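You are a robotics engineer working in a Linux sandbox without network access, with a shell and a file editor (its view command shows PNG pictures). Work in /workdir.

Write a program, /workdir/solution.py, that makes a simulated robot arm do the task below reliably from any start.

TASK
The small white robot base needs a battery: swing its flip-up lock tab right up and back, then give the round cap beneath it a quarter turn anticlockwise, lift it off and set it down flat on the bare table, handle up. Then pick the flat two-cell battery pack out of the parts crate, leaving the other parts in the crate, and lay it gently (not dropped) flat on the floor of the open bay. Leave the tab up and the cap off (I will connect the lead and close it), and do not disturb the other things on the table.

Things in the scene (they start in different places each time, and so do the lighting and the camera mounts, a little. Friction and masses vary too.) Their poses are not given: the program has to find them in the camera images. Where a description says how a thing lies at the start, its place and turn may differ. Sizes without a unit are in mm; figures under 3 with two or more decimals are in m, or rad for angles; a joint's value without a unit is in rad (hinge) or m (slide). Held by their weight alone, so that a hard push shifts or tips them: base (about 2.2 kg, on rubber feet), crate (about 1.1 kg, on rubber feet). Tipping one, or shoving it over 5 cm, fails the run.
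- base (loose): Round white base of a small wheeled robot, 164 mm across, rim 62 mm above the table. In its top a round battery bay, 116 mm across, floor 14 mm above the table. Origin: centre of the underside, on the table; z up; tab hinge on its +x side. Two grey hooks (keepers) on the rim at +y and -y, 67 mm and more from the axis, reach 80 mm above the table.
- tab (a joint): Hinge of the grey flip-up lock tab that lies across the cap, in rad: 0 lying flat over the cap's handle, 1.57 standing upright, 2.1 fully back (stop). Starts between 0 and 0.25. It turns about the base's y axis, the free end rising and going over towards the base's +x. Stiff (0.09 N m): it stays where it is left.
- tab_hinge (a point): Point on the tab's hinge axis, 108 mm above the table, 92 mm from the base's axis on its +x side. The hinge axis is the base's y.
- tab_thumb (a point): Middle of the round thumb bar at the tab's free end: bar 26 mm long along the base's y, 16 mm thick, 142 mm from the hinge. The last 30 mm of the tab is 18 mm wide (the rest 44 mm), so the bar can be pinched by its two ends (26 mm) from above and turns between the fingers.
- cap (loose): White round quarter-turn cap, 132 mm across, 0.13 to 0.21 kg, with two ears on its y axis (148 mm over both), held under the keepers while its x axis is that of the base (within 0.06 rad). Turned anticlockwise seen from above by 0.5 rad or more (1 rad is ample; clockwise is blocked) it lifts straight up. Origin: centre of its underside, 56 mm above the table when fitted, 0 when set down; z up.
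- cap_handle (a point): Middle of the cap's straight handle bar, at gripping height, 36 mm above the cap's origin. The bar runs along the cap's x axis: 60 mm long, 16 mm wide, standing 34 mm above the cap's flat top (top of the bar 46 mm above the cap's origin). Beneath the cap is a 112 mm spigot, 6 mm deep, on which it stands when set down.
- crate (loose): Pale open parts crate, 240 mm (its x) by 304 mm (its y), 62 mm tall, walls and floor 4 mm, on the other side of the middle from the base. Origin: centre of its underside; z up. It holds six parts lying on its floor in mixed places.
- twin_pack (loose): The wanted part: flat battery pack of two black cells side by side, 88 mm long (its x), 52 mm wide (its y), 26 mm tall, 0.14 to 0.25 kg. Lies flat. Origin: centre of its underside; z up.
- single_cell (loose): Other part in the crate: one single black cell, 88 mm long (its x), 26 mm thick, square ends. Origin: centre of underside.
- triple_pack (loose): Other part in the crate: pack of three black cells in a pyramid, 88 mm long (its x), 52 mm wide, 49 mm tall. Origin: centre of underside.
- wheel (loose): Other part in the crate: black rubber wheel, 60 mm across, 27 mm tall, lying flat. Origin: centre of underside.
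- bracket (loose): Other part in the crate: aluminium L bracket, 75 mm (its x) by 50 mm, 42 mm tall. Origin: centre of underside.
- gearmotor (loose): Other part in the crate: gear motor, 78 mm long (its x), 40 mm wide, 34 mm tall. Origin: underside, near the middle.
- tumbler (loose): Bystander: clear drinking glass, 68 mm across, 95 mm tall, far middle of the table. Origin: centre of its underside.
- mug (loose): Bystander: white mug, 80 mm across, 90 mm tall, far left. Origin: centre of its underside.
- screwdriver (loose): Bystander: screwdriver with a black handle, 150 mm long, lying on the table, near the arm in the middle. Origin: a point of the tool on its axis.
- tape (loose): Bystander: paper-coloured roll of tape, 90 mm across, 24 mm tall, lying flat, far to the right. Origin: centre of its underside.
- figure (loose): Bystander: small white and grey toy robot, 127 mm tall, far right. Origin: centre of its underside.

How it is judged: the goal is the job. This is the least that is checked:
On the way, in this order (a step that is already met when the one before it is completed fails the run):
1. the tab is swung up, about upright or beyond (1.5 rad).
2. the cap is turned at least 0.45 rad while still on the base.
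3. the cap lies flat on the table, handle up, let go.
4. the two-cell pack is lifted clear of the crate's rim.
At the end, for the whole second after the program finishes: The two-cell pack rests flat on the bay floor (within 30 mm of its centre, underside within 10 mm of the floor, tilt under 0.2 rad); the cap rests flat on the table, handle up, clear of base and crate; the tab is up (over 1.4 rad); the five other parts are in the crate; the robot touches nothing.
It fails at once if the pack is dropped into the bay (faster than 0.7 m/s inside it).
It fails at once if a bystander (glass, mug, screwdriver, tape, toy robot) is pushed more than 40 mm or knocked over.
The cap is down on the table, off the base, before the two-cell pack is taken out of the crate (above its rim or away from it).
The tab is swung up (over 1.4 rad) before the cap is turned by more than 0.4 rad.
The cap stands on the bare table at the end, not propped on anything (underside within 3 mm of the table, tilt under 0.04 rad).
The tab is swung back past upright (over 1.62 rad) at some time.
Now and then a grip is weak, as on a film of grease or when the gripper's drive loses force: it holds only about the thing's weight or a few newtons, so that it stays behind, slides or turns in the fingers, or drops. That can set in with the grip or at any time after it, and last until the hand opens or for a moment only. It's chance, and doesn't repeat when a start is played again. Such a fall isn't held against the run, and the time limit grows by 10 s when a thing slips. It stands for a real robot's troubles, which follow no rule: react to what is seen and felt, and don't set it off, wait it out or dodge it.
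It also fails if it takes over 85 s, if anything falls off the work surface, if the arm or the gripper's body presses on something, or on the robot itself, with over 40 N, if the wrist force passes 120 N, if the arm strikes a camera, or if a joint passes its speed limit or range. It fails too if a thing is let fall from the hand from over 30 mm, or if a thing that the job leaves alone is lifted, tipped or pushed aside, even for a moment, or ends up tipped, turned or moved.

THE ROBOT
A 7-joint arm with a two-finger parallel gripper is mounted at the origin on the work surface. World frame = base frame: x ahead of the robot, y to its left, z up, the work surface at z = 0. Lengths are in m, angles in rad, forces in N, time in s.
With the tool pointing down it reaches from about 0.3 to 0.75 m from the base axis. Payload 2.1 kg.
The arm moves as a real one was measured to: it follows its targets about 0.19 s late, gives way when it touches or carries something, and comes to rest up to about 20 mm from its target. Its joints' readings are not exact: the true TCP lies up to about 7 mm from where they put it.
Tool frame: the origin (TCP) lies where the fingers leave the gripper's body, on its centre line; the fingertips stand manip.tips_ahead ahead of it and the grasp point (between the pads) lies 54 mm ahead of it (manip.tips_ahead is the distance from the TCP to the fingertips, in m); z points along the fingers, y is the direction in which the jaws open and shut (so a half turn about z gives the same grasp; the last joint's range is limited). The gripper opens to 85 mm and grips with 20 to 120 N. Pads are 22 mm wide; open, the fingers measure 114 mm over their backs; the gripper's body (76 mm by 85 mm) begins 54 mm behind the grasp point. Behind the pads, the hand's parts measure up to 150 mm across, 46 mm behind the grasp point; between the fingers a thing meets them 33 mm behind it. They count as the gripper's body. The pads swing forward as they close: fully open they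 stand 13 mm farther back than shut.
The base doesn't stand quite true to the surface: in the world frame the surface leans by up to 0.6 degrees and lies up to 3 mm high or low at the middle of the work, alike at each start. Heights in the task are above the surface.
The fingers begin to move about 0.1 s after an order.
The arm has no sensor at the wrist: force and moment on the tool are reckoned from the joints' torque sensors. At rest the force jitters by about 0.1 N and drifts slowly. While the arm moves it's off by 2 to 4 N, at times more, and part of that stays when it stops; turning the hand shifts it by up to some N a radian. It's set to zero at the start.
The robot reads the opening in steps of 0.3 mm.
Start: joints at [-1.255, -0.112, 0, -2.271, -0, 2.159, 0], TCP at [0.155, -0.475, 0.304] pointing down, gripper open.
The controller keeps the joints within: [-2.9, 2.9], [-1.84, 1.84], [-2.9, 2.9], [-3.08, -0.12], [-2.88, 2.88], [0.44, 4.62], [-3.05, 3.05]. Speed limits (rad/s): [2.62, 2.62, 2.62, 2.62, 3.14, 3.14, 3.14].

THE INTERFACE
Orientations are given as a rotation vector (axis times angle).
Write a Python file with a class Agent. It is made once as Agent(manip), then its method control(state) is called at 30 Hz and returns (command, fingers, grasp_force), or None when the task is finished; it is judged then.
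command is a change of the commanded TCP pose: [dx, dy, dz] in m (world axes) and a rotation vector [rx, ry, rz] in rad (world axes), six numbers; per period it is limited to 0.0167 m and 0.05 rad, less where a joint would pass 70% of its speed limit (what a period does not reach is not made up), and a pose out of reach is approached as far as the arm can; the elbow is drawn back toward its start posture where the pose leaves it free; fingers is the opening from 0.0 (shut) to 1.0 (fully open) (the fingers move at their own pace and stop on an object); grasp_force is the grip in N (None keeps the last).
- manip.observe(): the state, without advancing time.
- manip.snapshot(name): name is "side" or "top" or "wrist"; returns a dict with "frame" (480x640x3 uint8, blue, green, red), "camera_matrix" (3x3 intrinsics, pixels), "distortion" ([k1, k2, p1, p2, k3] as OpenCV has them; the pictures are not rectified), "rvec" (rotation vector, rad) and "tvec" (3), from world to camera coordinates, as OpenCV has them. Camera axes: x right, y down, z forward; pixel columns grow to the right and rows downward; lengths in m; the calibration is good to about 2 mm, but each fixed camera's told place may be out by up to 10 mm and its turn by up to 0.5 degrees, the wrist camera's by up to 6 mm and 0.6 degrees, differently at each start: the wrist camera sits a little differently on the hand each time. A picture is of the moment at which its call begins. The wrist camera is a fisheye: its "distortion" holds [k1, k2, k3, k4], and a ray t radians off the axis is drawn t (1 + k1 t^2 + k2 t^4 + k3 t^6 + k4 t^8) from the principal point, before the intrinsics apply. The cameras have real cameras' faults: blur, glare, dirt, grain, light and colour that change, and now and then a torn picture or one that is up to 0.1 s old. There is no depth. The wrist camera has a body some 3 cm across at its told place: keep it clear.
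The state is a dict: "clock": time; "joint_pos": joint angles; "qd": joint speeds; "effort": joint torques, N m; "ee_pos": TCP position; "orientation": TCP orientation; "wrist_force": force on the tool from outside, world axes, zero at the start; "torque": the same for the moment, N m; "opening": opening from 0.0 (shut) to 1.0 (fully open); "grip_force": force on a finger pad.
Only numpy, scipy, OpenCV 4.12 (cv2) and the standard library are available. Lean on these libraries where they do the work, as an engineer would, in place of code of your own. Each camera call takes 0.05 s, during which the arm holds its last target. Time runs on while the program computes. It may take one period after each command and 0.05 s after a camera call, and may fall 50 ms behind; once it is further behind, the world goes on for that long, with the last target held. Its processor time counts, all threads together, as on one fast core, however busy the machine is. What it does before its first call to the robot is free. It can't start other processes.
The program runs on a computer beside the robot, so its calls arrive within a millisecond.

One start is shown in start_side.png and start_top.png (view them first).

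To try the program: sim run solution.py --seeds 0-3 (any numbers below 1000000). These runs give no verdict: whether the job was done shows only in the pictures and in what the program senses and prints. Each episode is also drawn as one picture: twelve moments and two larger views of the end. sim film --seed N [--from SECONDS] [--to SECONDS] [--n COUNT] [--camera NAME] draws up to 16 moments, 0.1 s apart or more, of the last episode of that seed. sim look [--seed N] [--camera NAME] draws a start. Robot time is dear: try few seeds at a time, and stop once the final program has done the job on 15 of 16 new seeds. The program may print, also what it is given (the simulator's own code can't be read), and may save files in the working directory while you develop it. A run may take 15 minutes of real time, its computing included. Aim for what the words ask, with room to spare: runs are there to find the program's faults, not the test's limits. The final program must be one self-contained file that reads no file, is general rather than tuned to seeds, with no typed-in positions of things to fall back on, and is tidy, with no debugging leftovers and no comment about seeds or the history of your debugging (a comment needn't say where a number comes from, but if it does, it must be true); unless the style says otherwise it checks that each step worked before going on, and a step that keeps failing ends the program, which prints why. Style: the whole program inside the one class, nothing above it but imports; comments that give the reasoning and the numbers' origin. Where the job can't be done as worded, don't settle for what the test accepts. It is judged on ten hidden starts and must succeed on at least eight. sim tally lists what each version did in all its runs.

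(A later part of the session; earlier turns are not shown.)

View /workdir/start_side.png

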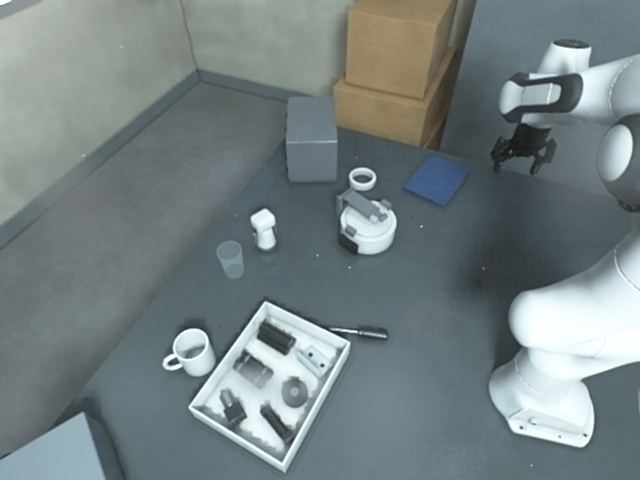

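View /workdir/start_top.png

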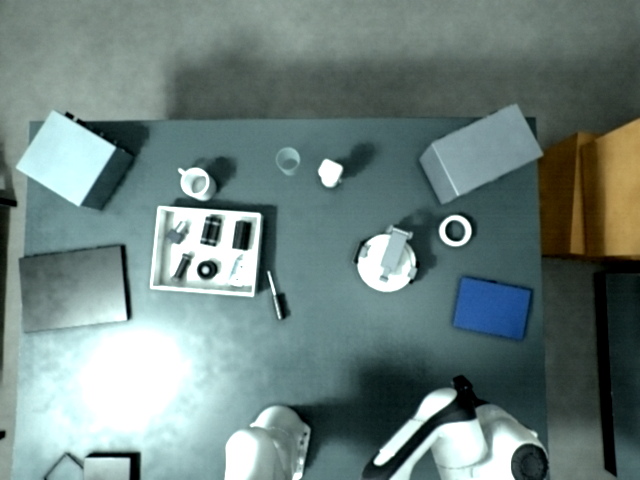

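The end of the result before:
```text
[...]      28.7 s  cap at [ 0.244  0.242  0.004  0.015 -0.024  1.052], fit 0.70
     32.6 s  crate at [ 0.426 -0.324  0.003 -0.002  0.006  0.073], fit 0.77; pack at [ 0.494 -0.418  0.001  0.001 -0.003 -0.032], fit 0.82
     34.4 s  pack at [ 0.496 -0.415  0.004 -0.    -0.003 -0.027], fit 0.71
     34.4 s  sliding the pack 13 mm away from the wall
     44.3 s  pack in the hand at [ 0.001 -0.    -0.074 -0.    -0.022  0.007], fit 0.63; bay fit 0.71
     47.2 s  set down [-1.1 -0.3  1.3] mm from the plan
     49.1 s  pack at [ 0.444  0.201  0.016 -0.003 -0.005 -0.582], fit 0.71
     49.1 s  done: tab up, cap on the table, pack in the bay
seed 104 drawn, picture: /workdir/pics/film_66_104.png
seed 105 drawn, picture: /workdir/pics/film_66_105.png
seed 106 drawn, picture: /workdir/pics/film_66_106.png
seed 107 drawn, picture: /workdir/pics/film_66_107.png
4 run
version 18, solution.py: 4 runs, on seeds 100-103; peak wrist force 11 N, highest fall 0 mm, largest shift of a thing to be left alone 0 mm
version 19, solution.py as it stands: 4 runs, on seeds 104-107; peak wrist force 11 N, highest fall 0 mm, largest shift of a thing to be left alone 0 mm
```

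```bash
cd /workdir && cat > ends.py <<'E'
import sys,re,cv2,numpy as np
ims=[]
for f in sys.argv[1:]:
    for seed,p in re.findall(r'seed (\d+) drawn, picture: (\S+)',open(f).read()):
        im=cv2.imread(p); first=cv2.resize(im[:225,:300],(600,450),interpolation=cv2.INTER_CUBIC); last=cv2.resize(im[450:675,900:],(600,450),interpolation=cv2.INTER_CUBIC)
        r=np.hstack([first[100:,130:500],last[100:,130:500],im[725:1075,60:540],im[740:1090,680:1120]]).copy(); cv2.putText(r,seed,(5,25),0,.9,(0,255,255),2); ims.append(r)
cv2.imwrite('d/b.png',np.vstack(ims))
E
python3 ends.py f2; sim run solution.py --seeds 108-111 | tee f3; sim tally | tail -2
```

View /workdir/d/b.png

```text
seed 108: ran (50.13 s, 1.84 s of it while the program computed)
  peaks (forces smoothed over 0.04 s; joint_speed as a share of its limit): {'wrist_N': 7.53, 'joint_speed': 0.47}
  printed:
      8.3 s  base at [ 0.58   0.259  0.004 -0.004 -0.007 -0.179  0.182], fit 0.70
     18.0 s  tab at 2.08 rad, fit 0.65
     19.4 s  cap on the base, turned 0.00 rad, fit 0.66
     24.6 s  turned the cap by 1.57 rad
     28.4 s  set down [ 1.5  1.2 -0.8] mm from the plan
     30.4 s  cap at [ 0.371  0.215  0.006 -0.008  0.023  0.659], fit 0.68
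     33.8 s  crate at [ 0.531 -0.271  0.004 -0.002  0.004  0.052], fit 0.75; pack at [ 0.477 -0.271  0.003  0.    -0.    -0.105], fit 0.83
     35.3 s  pack at [ 0.48  -0.272  0.003  0.    -0.002 -0.099], fit 0.67
     43.1 s  pack in the hand at [ 0.    -0.    -0.072  0.    -0.011  0.004], fit 0.62; bay fit 0.78
     46.4 s  set down [ 0.2 -0.6  1.5] mm from the plan
     48.8 s  pack at [ 0.581  0.259  0.019  0.003 -0.003  0.607], fit 0.72
     48.8 s  done: tab up, cap on the table, pack in the bay
seed 109: ran (66.23 s, 1.73 s of it while the program computed)
  peaks (forces smoothed over 0.04 s; joint_speed as a share of its limit): {'wrist_N': 10.8, 'joint_speed': 0.48}
  printed:
      5.5 s  base at [ 0.465 -0.311  0.001 -0.002 -0.001 -0.191  0.269], fit 0.72
     14.8 s  tab at 2.05 rad, fit 0.66
     16.1 s  cap on the base, turned -0.01 rad, fit 0.64
     21.0 s  turned the cap by 1.57 rad
     21.4 s  the load slipped
     25.0 s  cap on the base, turned 1.56 rad, fit 0.60
     33.3 s  set down [ 2.9 -0.  -0.3] mm from the plan
     35.3 s  cap at [ 0.272 -0.255  0.002 -0.019 -0.003 -1.046], fit 0.73
     38.7 s  crate at [ 0.466  0.225  0.005  0.004 -0.002 -0.021], fit 0.75; pack at [ 0.41   0.133  0.005  0.002 -0.    -0.23 ], fit 0.81
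     40.4 s  pack at [ 0.413  0.134  0.005 -0.001 -0.003 -0.228], fit 0.70
     40.4 s  sliding the pack 8 mm away from the wall
     46.5 s  the load slipped
     48.7 s  pack at [ 0.414  0.143  0.005 -0.    -0.002 -0.218], fit 0.70
     49.6 s  pack at [ 0.414  0.142  0.005 -0.001 -0.005 -0.222], fit 0.71
     49.6 s  sliding the pack 0 mm away from the wall
     59.4 s  pack in the hand at [-0.001 -0.    -0.073  0.    -0.02   0.006], fit 0.65; bay fit 0.71
     62.9 s  set down [0.5 0.  1. ] mm from the plan
     64.9 s  pack at [ 0.468 -0.31   0.014 -0.003 -0.002 -0.983], fit 0.69
     64.9 s  done: tab up, cap on the table, pack in the bay
seed 110: ran (47.88 s, 1.36 s of it while the program computed)
  peaks (forces smoothed over 0.04 s; joint_speed as a share of its limit): {'wrist_N': 13.09, 'joint_speed': 0.53}
  printed:
      5.3 s  base at [ 0.495 -0.344  0.001 -0.001  0.002 -0.024  0.133], fit 0.69
     15.0 s  tab at 2.06 rad, fit 0.59
     16.3 s  cap on the base, turned 0.03 rad, fit 0.67
     20.6 s  turned the cap by 1.57 rad
     24.4 s  set down [-0.1  0.1 -2.4] mm from the plan
     26.5 s  cap at [ 0.294 -0.265  0.003 -0.023  0.011  0.897], fit 0.64
     29.6 s  crate at [ 0.548  0.145  0.005  0.003 -0.002  0.017], fit 0.78; pack at [ 0.609  0.051  0.003  0.001 -0.004 -0.06 ], fit 0.79
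     31.6 s  pack at [ 0.61   0.055  0.006 -0.    -0.005 -0.055], fit 0.74
     31.6 s  sliding the pack 8 mm away from the wall
     40.8 s  pack in the hand at [ 0.001 -0.    -0.076 -0.    -0.023  0.009], fit 0.59; bay fit 0.73
     44.3 s  set down [-0.4  1.2  0.4] mm from the plan
     46.6 s  pack at [ 0.497 -0.341  0.014 -0.005 -0.004 -0.819], fit 0.68
     46.6 s  done: tab up, cap on the table, pack in the bay
seed 111: ran (47.97 s, 1.42 s of it while the program computed)
  peaks (forces smoothed over 0.04 s; joint_speed as a share of its limit): {'wrist_N': 7.97, 'joint_speed': 0.51}
  printed:
      7.3 s  base at [ 0.493  0.211  0.003  0.002 -0.004  0.131  0.067], fit 0.71
     17.1 s  tab at 2.09 rad, fit 0.64
     18.4 s  cap on the base, turned 0.00 rad, fit 0.68
     23.6 s  turned the cap by 1.57 rad
     27.3 s  set down [-1.2  1.7 -0.8] mm from the plan
     29.4 s  cap at [ 2.930e-01  1.810e-01  5.000e-03 -1.000e-03 -1.000e-03  1.014e+00], fit 0.74
     32.7 s  crate at [ 0.53  -0.298  0.004 -0.003  0.003  0.067], fit 0.77; pack at [ 0.479 -0.317  0.003  0.    -0.     0.01 ], fit 0.81
     34.2 s  pack at [ 0.482 -0.317  0.004 -0.    -0.002  0.013], fit 0.72
     41.7 s  pack in the hand at [ 0.    -0.    -0.076 -0.001 -0.007  0.007], fit 0.54; bay fit 0.65
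     44.8 s  set down [-1.  -0.   2.1] mm from the plan
     46.7 s  pack at [ 0.493  0.211  0.016 -0.003 -0.003 -0.68 ], fit 0.70
     46.7 s  done: tab up, cap on the table, pack in the bay
seed 108 drawn, picture: /workdir/pics/film_70_108.png
seed 109 drawn, picture: /workdir/pics/film_70_109.png
seed 110 drawn, picture: /workdir/pics/film_70_110.png
seed 111 drawn, picture: /workdir/pics/film_70_111.png
4 run
version 18, solution.py: 4 runs, on seeds 100-103; peak wrist force 11 N, highest fall 0 mm, largest shift of a thing to be left alone 0 mm
version 19, solution.py as it stands: 8 runs, on seeds 104-111; peak wrist force 13 N, highest fall 0 mm, largest shift of a thing to be left alone 0 mm
```

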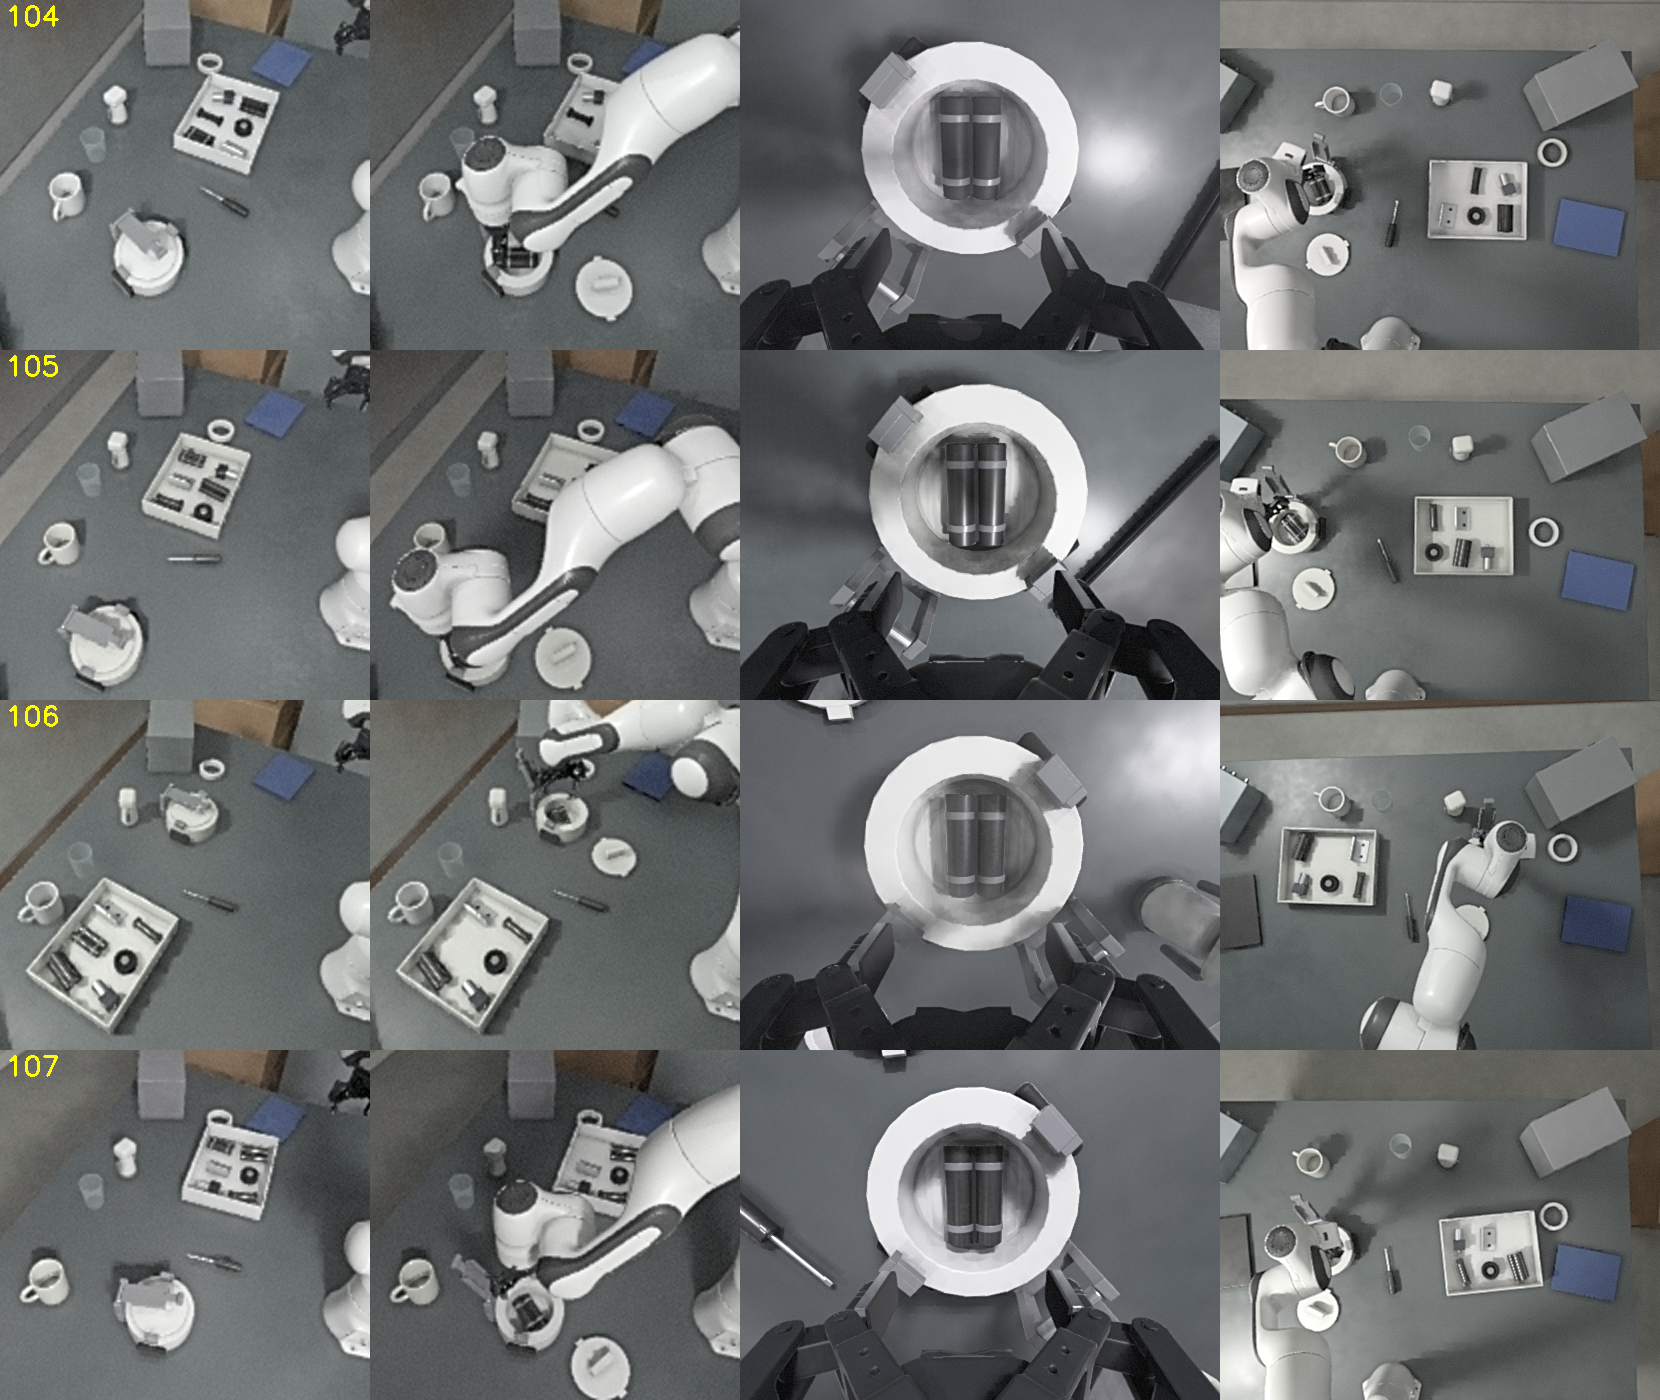

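```bash
cd /workdir && sim film --seed 109 --from 45.4 --to 46.9 --n 12 --camera wrist; python3 ends.py f3
```

View /workdir/d/b.png

```text
picture: /workdir/pics/part_3_109.png
```

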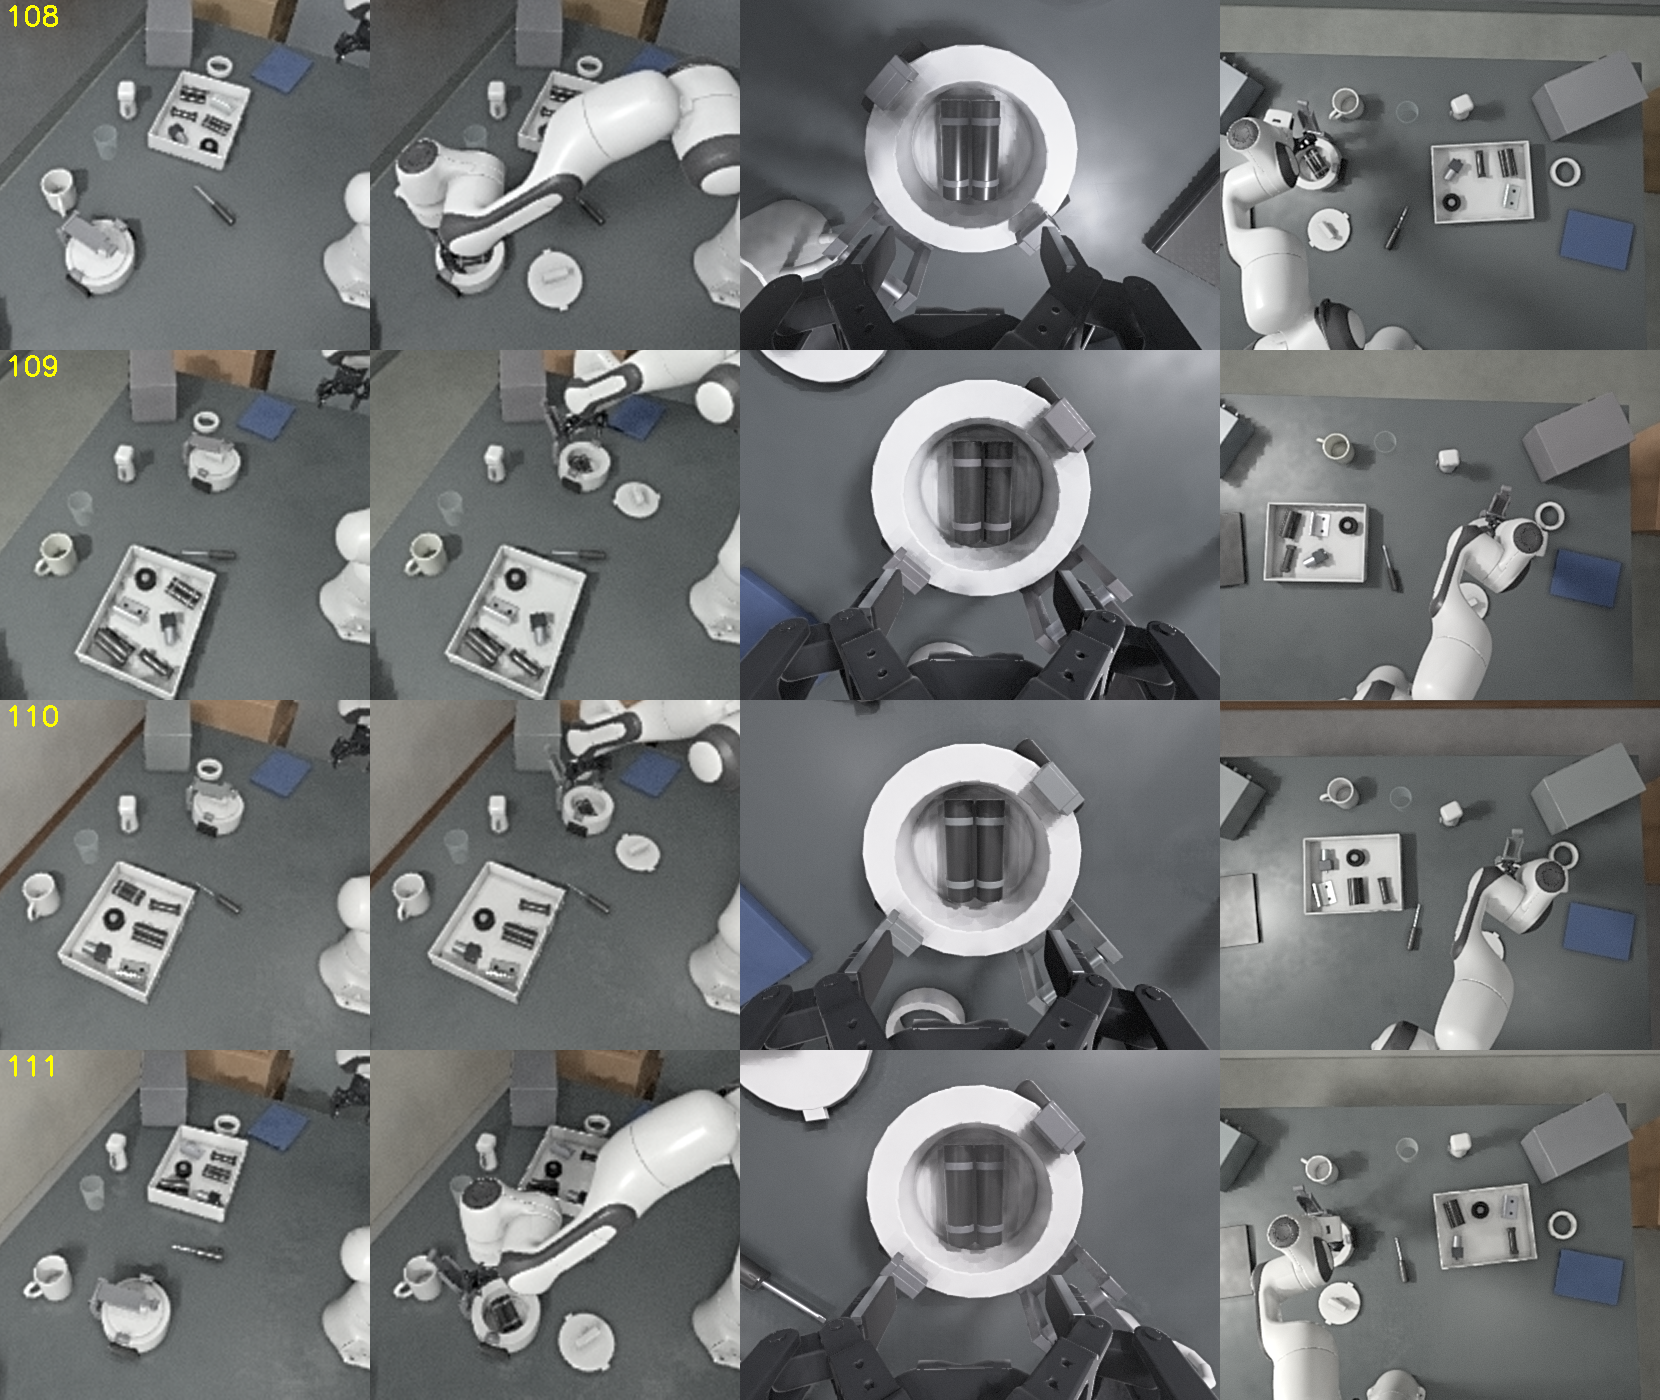

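View /workdir/pics/part_3_109.png

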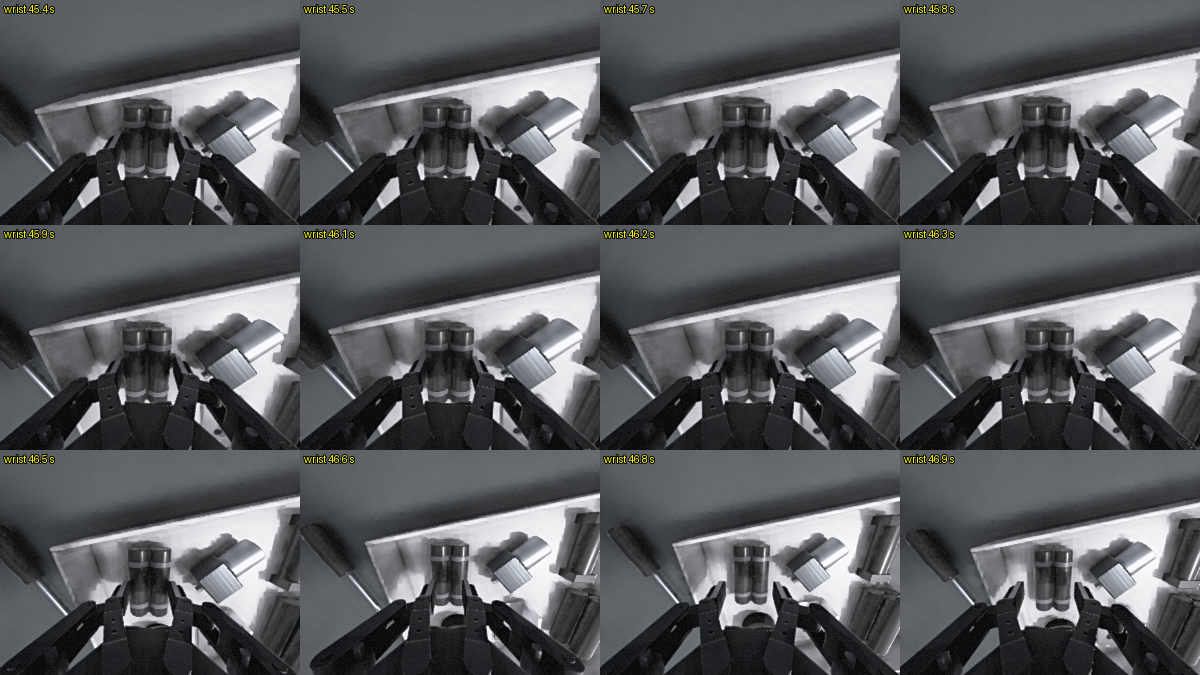

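```bash
cd /workdir && sim run solution.py --seeds 112-115 | tee f4; sim tally | tail -1; python3 ends.py f4
```

View /workdir/d/b.png

```text
seed 112: ran (47.43 s, 2.24 s of it while the program computed)
  peaks (forces smoothed over 0.04 s; joint_speed as a share of its limit): {'wrist_N': 8.87, 'joint_speed': 0.43}
  printed:
      7.0 s  base at [ 0.531  0.222  0.002 -0.001 -0.004 -0.5    0.202], fit 0.69
     17.1 s  tab at 2.07 rad, fit 0.67
     18.4 s  cap on the base, turned 0.06 rad, fit 0.69
     22.8 s  turned the cap by 1.57 rad
     26.6 s  set down [ 0.7 -0.5 -3.5] mm from the plan
     28.6 s  cap at [ 0.331  0.184  0.004 -0.001 -0.025  0.407], fit 0.74
     32.1 s  crate at [ 0.522 -0.299  0.003 -0.001  0.006 -0.066], fit 0.73; pack at [ 0.581 -0.303  0.004  0.001 -0.001  0.112], fit 0.74
     33.9 s  pack at [ 0.582 -0.301  0.005  0.001 -0.002  0.112], fit 0.68
     40.4 s  pack in the hand at [ 0.001 -0.    -0.073 -0.    -0.007  0.009], fit 0.63; bay fit 0.77
     43.7 s  set down [-1.4 -0.9  1.3] mm from the plan
     46.1 s  pack at [ 0.529  0.22   0.019  0.001 -0.001  0.283], fit 0.68
     46.1 s  done: tab up, cap on the table, pack in the bay
seed 113: ran (50.3 s, 1.75 s of it while the program computed)
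  peaks (forces smoothed over 0.04 s; joint_speed as a share of its limit): {'wrist_N': 8.44, 'joint_speed': 0.5}
  printed:
      7.1 s  base at [ 0.474  0.213  0.003  0.002 -0.009  0.085  0.198], fit 0.64
     16.7 s  tab at 2.07 rad, fit 0.63
     17.9 s  cap on the base, turned -0.01 rad, fit 0.59
     23.2 s  turned the cap by 1.57 rad
     26.9 s  set down [-1.1  1.7 -0.7] mm from the plan
     28.9 s  cap at [ 0.274  0.205  0.004  0.017 -0.01   0.947], fit 0.63
     32.5 s  crate at [ 0.495 -0.254  0.004 -0.001  0.004 -0.092], fit 0.75; pack at [ 0.543 -0.353  0.005  0.    -0.001  0.083], fit 0.57
     34.3 s  pack at [ 0.546 -0.351  0.005 -0.    -0.002  0.075], fit 0.68
     34.3 s  sliding the pack 9 mm away from the wall
     44.0 s  pack in the hand at [-0.001 -0.    -0.075  0.    -0.011  0.012], fit 0.58; bay fit 0.65
     47.0 s  set down [-1.1 -0.1  2.1] mm from the plan
     49.0 s  pack at [ 0.474  0.214  0.017 -0.001 -0.002 -0.717], fit 0.66
     49.0 s  done: tab up, cap on the table, pack in the bay
seed 114: ran (48.97 s, 1.52 s of it while the program computed)
  peaks (forces smoothed over 0.04 s; joint_speed as a share of its limit): {'wrist_N': 10.28, 'joint_speed': 0.56}
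  printed:
      5.8 s  base at [ 0.463 -0.297  0.001  0.     0.001  0.176  0.047], fit 0.71
     15.5 s  tab at 2.05 rad, fit 0.63
     16.8 s  cap on the base, turned -0.01 rad, fit 0.65
     21.0 s  turned the cap by 1.57 rad
     24.8 s  set down [ 1.   0.5 -2.3] mm from the plan
     26.8 s  cap at [ 0.265 -0.236  0.003 -0.022  0.011  1.048], fit 0.74
     29.9 s  crate at [ 0.475  0.186  0.005  0.004 -0.002 -0.023], fit 0.68; pack at [ 0.531  0.094  0.005  0.001 -0.003 -0.239], fit 0.73
     32.3 s  pack at [ 0.532  0.096  0.007  0.    -0.005 -0.232], fit 0.67
     32.3 s  sliding the pack 5 mm away from the wall
     41.9 s  pack in the hand at [-0.001 -0.    -0.075 -0.    -0.013  0.006], fit 0.65; bay fit 0.65
     45.3 s  set down [-0.9  0.9  1.4] mm from the plan
     47.7 s  pack at [ 0.464 -0.295  0.015 -0.004 -0.005 -0.621], fit 0.70
     47.7 s  done: tab up, cap on the table, pack in the bay
seed 115: ran (53.12 s, 1.85 s of it while the program computed)
  peaks (forces smoothed over 0.04 s; joint_speed as a share of its limit): {'wrist_N': 10.09, 'joint_speed': 0.45}
  printed:
      6.1 s  base at [ 0.458 -0.272  0.001  0.002 -0.     0.294  0.127], fit 0.72
     15.8 s  tab at 2.05 rad, fit 0.66
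     17.1 s  cap on the base, turned -0.01 rad, fit 0.69
     21.3 s  turned the cap by 1.57 rad
     21.8 s  the load slipped
     25.5 s  cap on the base, turned 1.56 rad, fit 0.59
     32.9 s  set down [ 0.9 -4.  -2.6] mm from the plan
     35.0 s  cap at [ 0.259 -0.229  0.002 -0.027 -0.009 -0.603], fit 0.75
     38.6 s  crate at [ 0.512  0.256  0.006  0.003 -0.001 -0.044], fit 0.77; pack at [0.459 0.259 0.006 0.    0.    0.153], fit 0.82
     40.1 s  pack at [ 0.46   0.259  0.006  0.001 -0.005  0.153], fit 0.72
     46.1 s  pack in the hand at [-0.001 -0.    -0.072  0.    -0.015  0.003], fit 0.61; bay fit 0.67
     49.4 s  set down [ 0.8 -0.4  1.3] mm from the plan
     51.8 s  pack at [ 0.46  -0.271  0.015 -0.    -0.001 -0.497], fit 0.71
     51.8 s  done: tab up, cap on the table, pack in the bay
seed 112 drawn, picture: /workdir/pics/film_74_112.png
seed 113 drawn, picture: /workdir/pics/film_74_113.png
seed 114 drawn, picture: /workdir/pics/film_74_114.png
seed 115 drawn, picture: /workdir/pics/film_74_115.png
4 run
version 19, solution.py as it stands: 12 runs, on seeds 104-115; peak wrist force 13 N, highest fall 0 mm, largest shift of a thing to be left alone 0 mm
```

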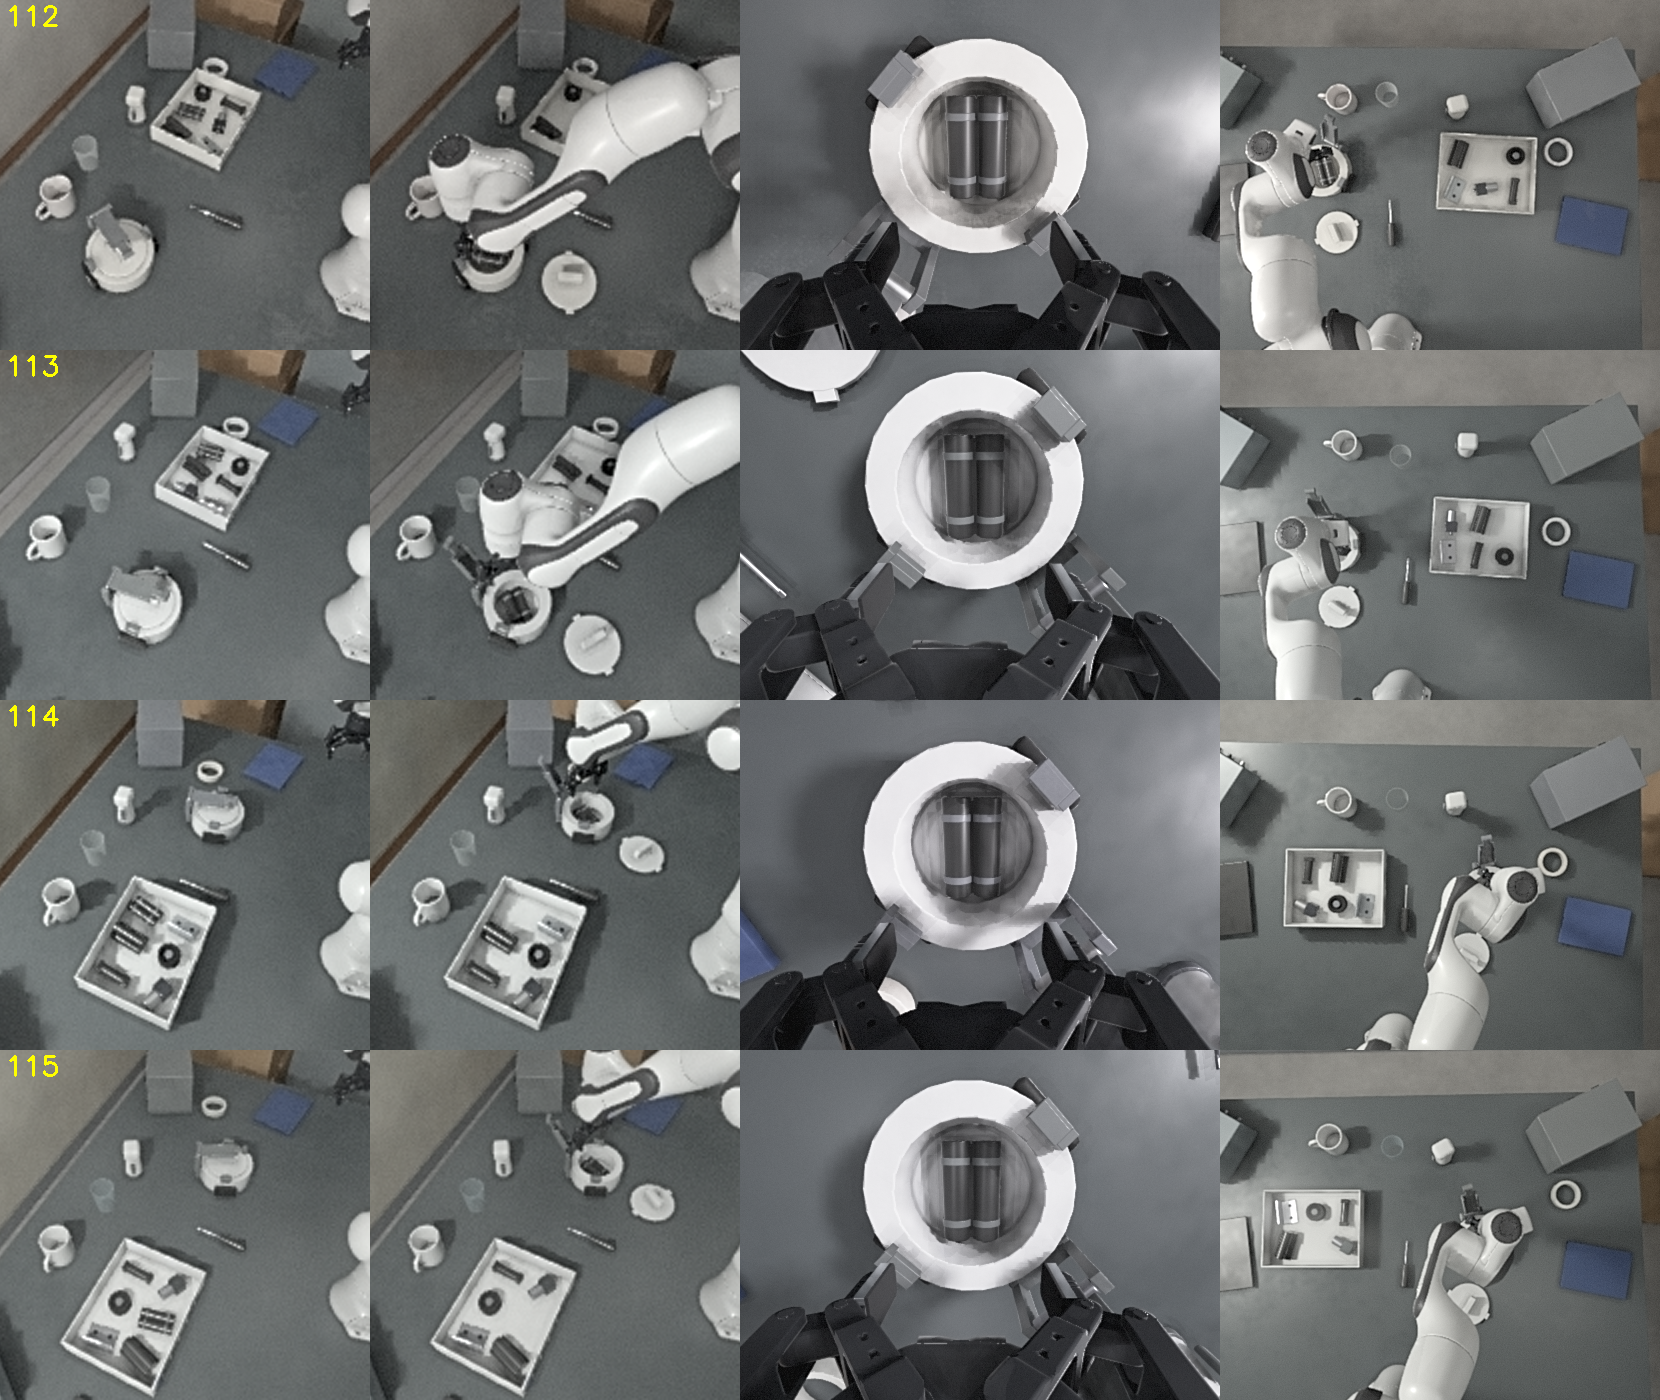

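```bash
cd /workdir && sim run solution.py --seeds 116-119 | tee f5; sim tally | tail -7; python3 ends.py f5; head -8 solution.py; grep -n -i -E "seed|debug|pickle|open\(" solution.py
```

View /workdir/d/b.png

```text
seed 116: ran (52.11 s, 1.43 s of it while the program computed)
  peaks (forces smoothed over 0.04 s; joint_speed as a share of its limit): {'wrist_N': 8.13, 'joint_speed': 0.53}
  printed:
      9.2 s  base at [ 0.491  0.327  0.004  0.002 -0.006  0.427  0.15 ], fit 0.65
     18.8 s  tab at 2.00 rad, fit 0.65
     20.2 s  cap on the base, turned 0.05 rad, fit 0.63
     25.4 s  turned the cap by 1.57 rad
     29.2 s  set down [ 1.2 -0.3 -0.9] mm from the plan
     31.2 s  cap at [ 0.259  0.261  0.005  0.014 -0.014  1.348], fit 0.69
     34.8 s  crate at [ 0.509 -0.192  0.003  0.003  0.003 -0.012], fit 0.61; pack at [ 0.564 -0.285  0.003  0.002 -0.001  0.071], fit 0.78
     36.6 s  pack at [ 0.567 -0.283  0.002  0.    -0.004  0.055], fit 0.65
     36.6 s  sliding the pack 7 mm away from the wall
     45.3 s  pack in the hand at [-0.002 -0.    -0.072  0.    -0.016  0.005], fit 0.56; bay fit 0.65
     48.4 s  set down [0.1 0.6 0.2] mm from the plan
     50.8 s  pack at [ 0.492  0.327  0.018 -0.    -0.003 -0.357], fit 0.73
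     50.8 s  done: tab up, cap on the table, pack in the bay
seed 117: ran (53.43 s, 1.52 s of it while the program computed)
  peaks (forces smoothed over 0.04 s; joint_speed as a share of its limit): {'wrist_N': 12.06, 'joint_speed': 0.43}
  printed:
      8.6 s  base at [ 0.51   0.313  0.003  0.001 -0.007 -0.166  0.161], fit 0.67
     18.4 s  tab at 2.06 rad, fit 0.69
     19.6 s  cap on the base, turned 0.05 rad, fit 0.69
     24.5 s  turned the cap by 1.57 rad
     28.2 s  set down [ 0.1 -0.7 -2.1] mm from the plan
     30.2 s  cap at [ 0.305  0.256  0.005 -0.011 -0.013  0.753], fit 0.66
     33.4 s  crate at [ 0.478 -0.186  0.003 -0.002  0.005 -0.046], fit 0.76; pack at [ 0.421 -0.277  0.004  0.002  0.    -0.146], fit 0.83
     35.8 s  pack at [ 0.426 -0.277  0.004 -0.    -0.    -0.146], fit 0.72
     35.8 s  sliding the pack 9 mm away from the wall
     46.7 s  pack in the hand at [ 0.003 -0.    -0.073  0.    -0.005 -0.002], fit 0.58; bay fit 0.66
     50.2 s  set down [-0.3 -1.1  1. ] mm from the plan
     52.1 s  pack at [ 0.509  0.311  0.019  0.001 -0.001  0.621], fit 0.66
     52.1 s  done: tab up, cap on the table, pack in the bay
seed 118: ran (53.3 s, 1.57 s of it while the program computed)
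  peaks (forces smoothed over 0.04 s; joint_speed as a share of its limit): {'wrist_N': 16.72, 'joint_speed': 0.5}
  printed:
      5.2 s  base at [ 0.446 -0.281  0.    -0.001 -0.005 -0.305  0.243], fit 0.65
     14.7 s  tab at 2.06 rad, fit 0.61
     16.1 s  cap on the base, turned 0.01 rad, fit 0.64
     21.3 s  turned the cap by 1.57 rad
     21.8 s  the load slipped
     25.4 s  cap on the base, turned 1.59 rad, fit 0.64
     33.7 s  set down [ 1.  -2.1 -0.6] mm from the plan
     35.7 s  cap at [ 0.245 -0.244  0.003 -0.022  0.014  0.557], fit 0.67
     39.0 s  crate at [0.478 0.266 0.005 0.003 0.001 0.064], fit 0.75; pack at [0.424 0.263 0.006 0.    0.    0.117], fit 0.77
     40.4 s  pack at [ 0.425  0.263  0.006  0.    -0.004  0.119], fit 0.69
     46.6 s  pack in the hand at [-0.    -0.    -0.072  0.    -0.012  0.001], fit 0.53; bay fit 0.66
     50.0 s  set down [-0.9  0.2  1.8] mm from the plan
     52.0 s  pack at [ 0.445 -0.279  0.016  0.001 -0.001  0.479], fit 0.58
     52.0 s  done: tab up, cap on the table, pack in the bay
seed 119: ran (47.53 s, 1.58 s of it while the program computed)
  peaks (forces smoothed over 0.04 s; joint_speed as a share of its limit): {'wrist_N': 8.68, 'joint_speed': 0.43}
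  printed:
      7.1 s  base at [ 0.486  0.268  0.004 -0.003 -0.008 -0.381  0.269], fit 0.64
     17.0 s  tab at 2.06 rad, fit 0.64
     18.2 s  cap on the base, turned 0.04 rad, fit 0.63
     22.8 s  turned the cap by 1.57 rad
     26.4 s  set down [ 0.5 -0.6 -3.5] mm from the plan
     28.4 s  cap at [ 0.295  0.227  0.004  0.004 -0.005  0.535], fit 0.75
     31.6 s  crate at [ 0.466 -0.269  0.003  0.     0.003 -0.12 ], fit 0.77; pack at [ 0.425 -0.174  0.004 -0.001 -0.     0.051], fit 0.76
     33.3 s  pack at [ 0.426 -0.174  0.004  0.    -0.005  0.046], fit 0.71
     33.3 s  sliding the pack 6 mm away from the wall
     42.0 s  pack in the hand at [-0.001 -0.    -0.074  0.    -0.012 -0.004], fit 0.57; bay fit 0.66
     44.2 s  set down [ 0.1 -0.5 -0.1] mm from the plan
     46.2 s  pack at [ 0.487  0.267  0.017  0.002 -0.003  0.411], fit 0.67
     46.2 s  done: tab up, cap on the table, pack in the bay
seed 116 drawn, picture: /workdir/pics/film_78_116.png
seed 117 drawn, picture: /workdir/pics/film_78_117.png
seed 118 drawn, picture: /workdir/pics/film_78_118.png
seed 119 drawn, picture: /workdir/pics/film_78_119.png
4 run
version 13, dev.py: 1 runs, on seeds 2; peak wrist force 8 N, highest fall 0 mm, largest shift of a thing to be left alone 0 mm
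version 14, dev.py: 4 runs, on seeds 4-7; peak wrist force 11 N, highest fall 0 mm, largest shift of a thing to be left alone 0 mm
version 15, dev.py: 4 runs, on seeds 4-7; peak wrist force 10 N, highest fall 64 mm, largest shift of a thing to be left alone 0 mm
version 16, dev.py: 3 runs, on seeds 5-7; peak wrist force 12 N, highest fall 63 mm, largest shift of a thing to be left alone 0 mm
version 17, dev.py: 1 runs, on seeds 5; peak wrist force 10 N, highest fall 2 mm, largest shift of a thing to be left alone 0 mm
version 18, solution.py: 4 runs, on seeds 100-103; peak wrist force 11 N, highest fall 0 mm, largest shift of a thing to be left alone 0 mm
version 19, solution.py as it stands: 16 runs, on seeds 104-119; peak wrist force 17 N, highest fall 0 mm, largest shift of a thing to be left alone 0 mm
import cv2
import numpy as np
from scipy.optimize import least_squares
from scipy.spatial.transform import Rotation


class Agent:
    """Opens the robot base (tab, then cap) and lays the two-cell pack in its bay.
```

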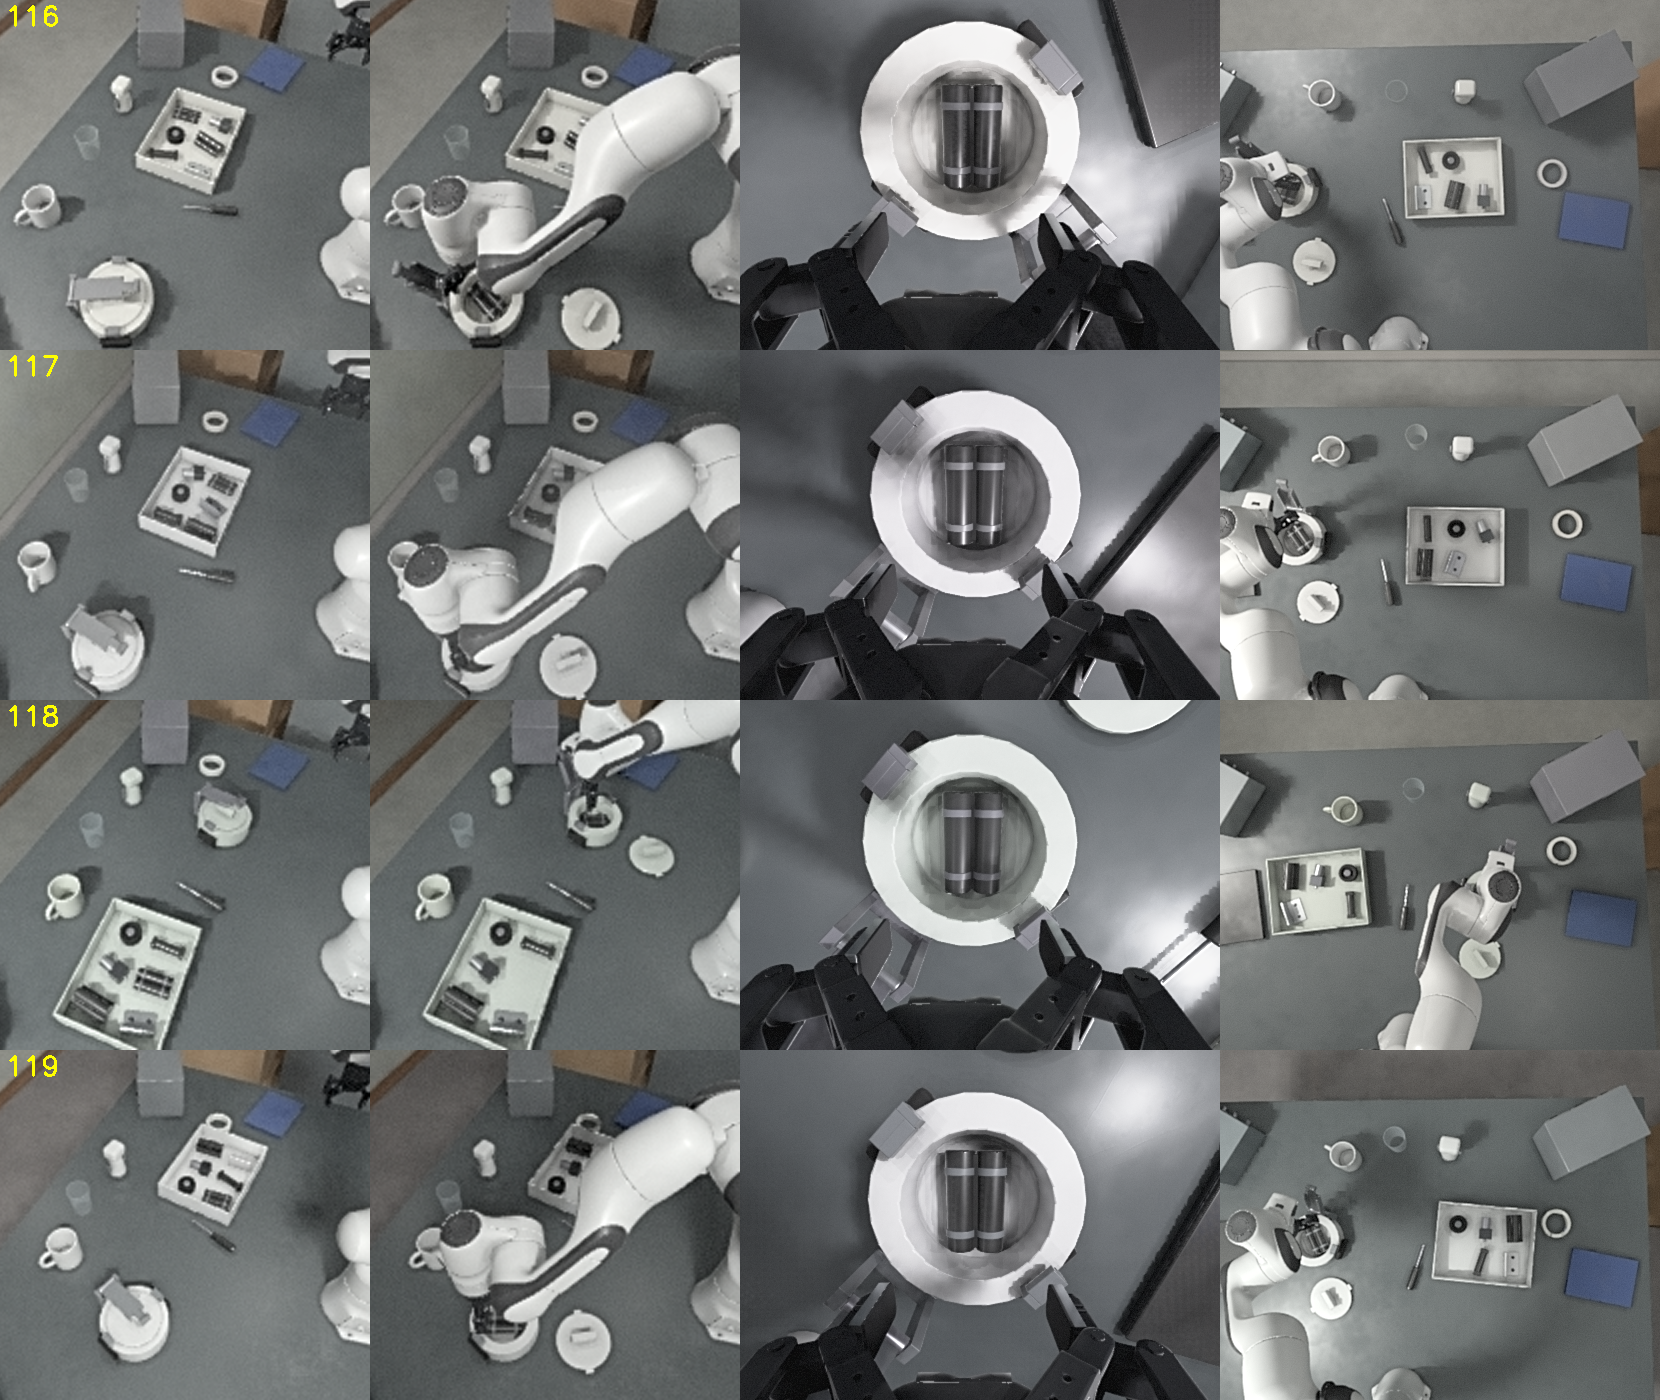

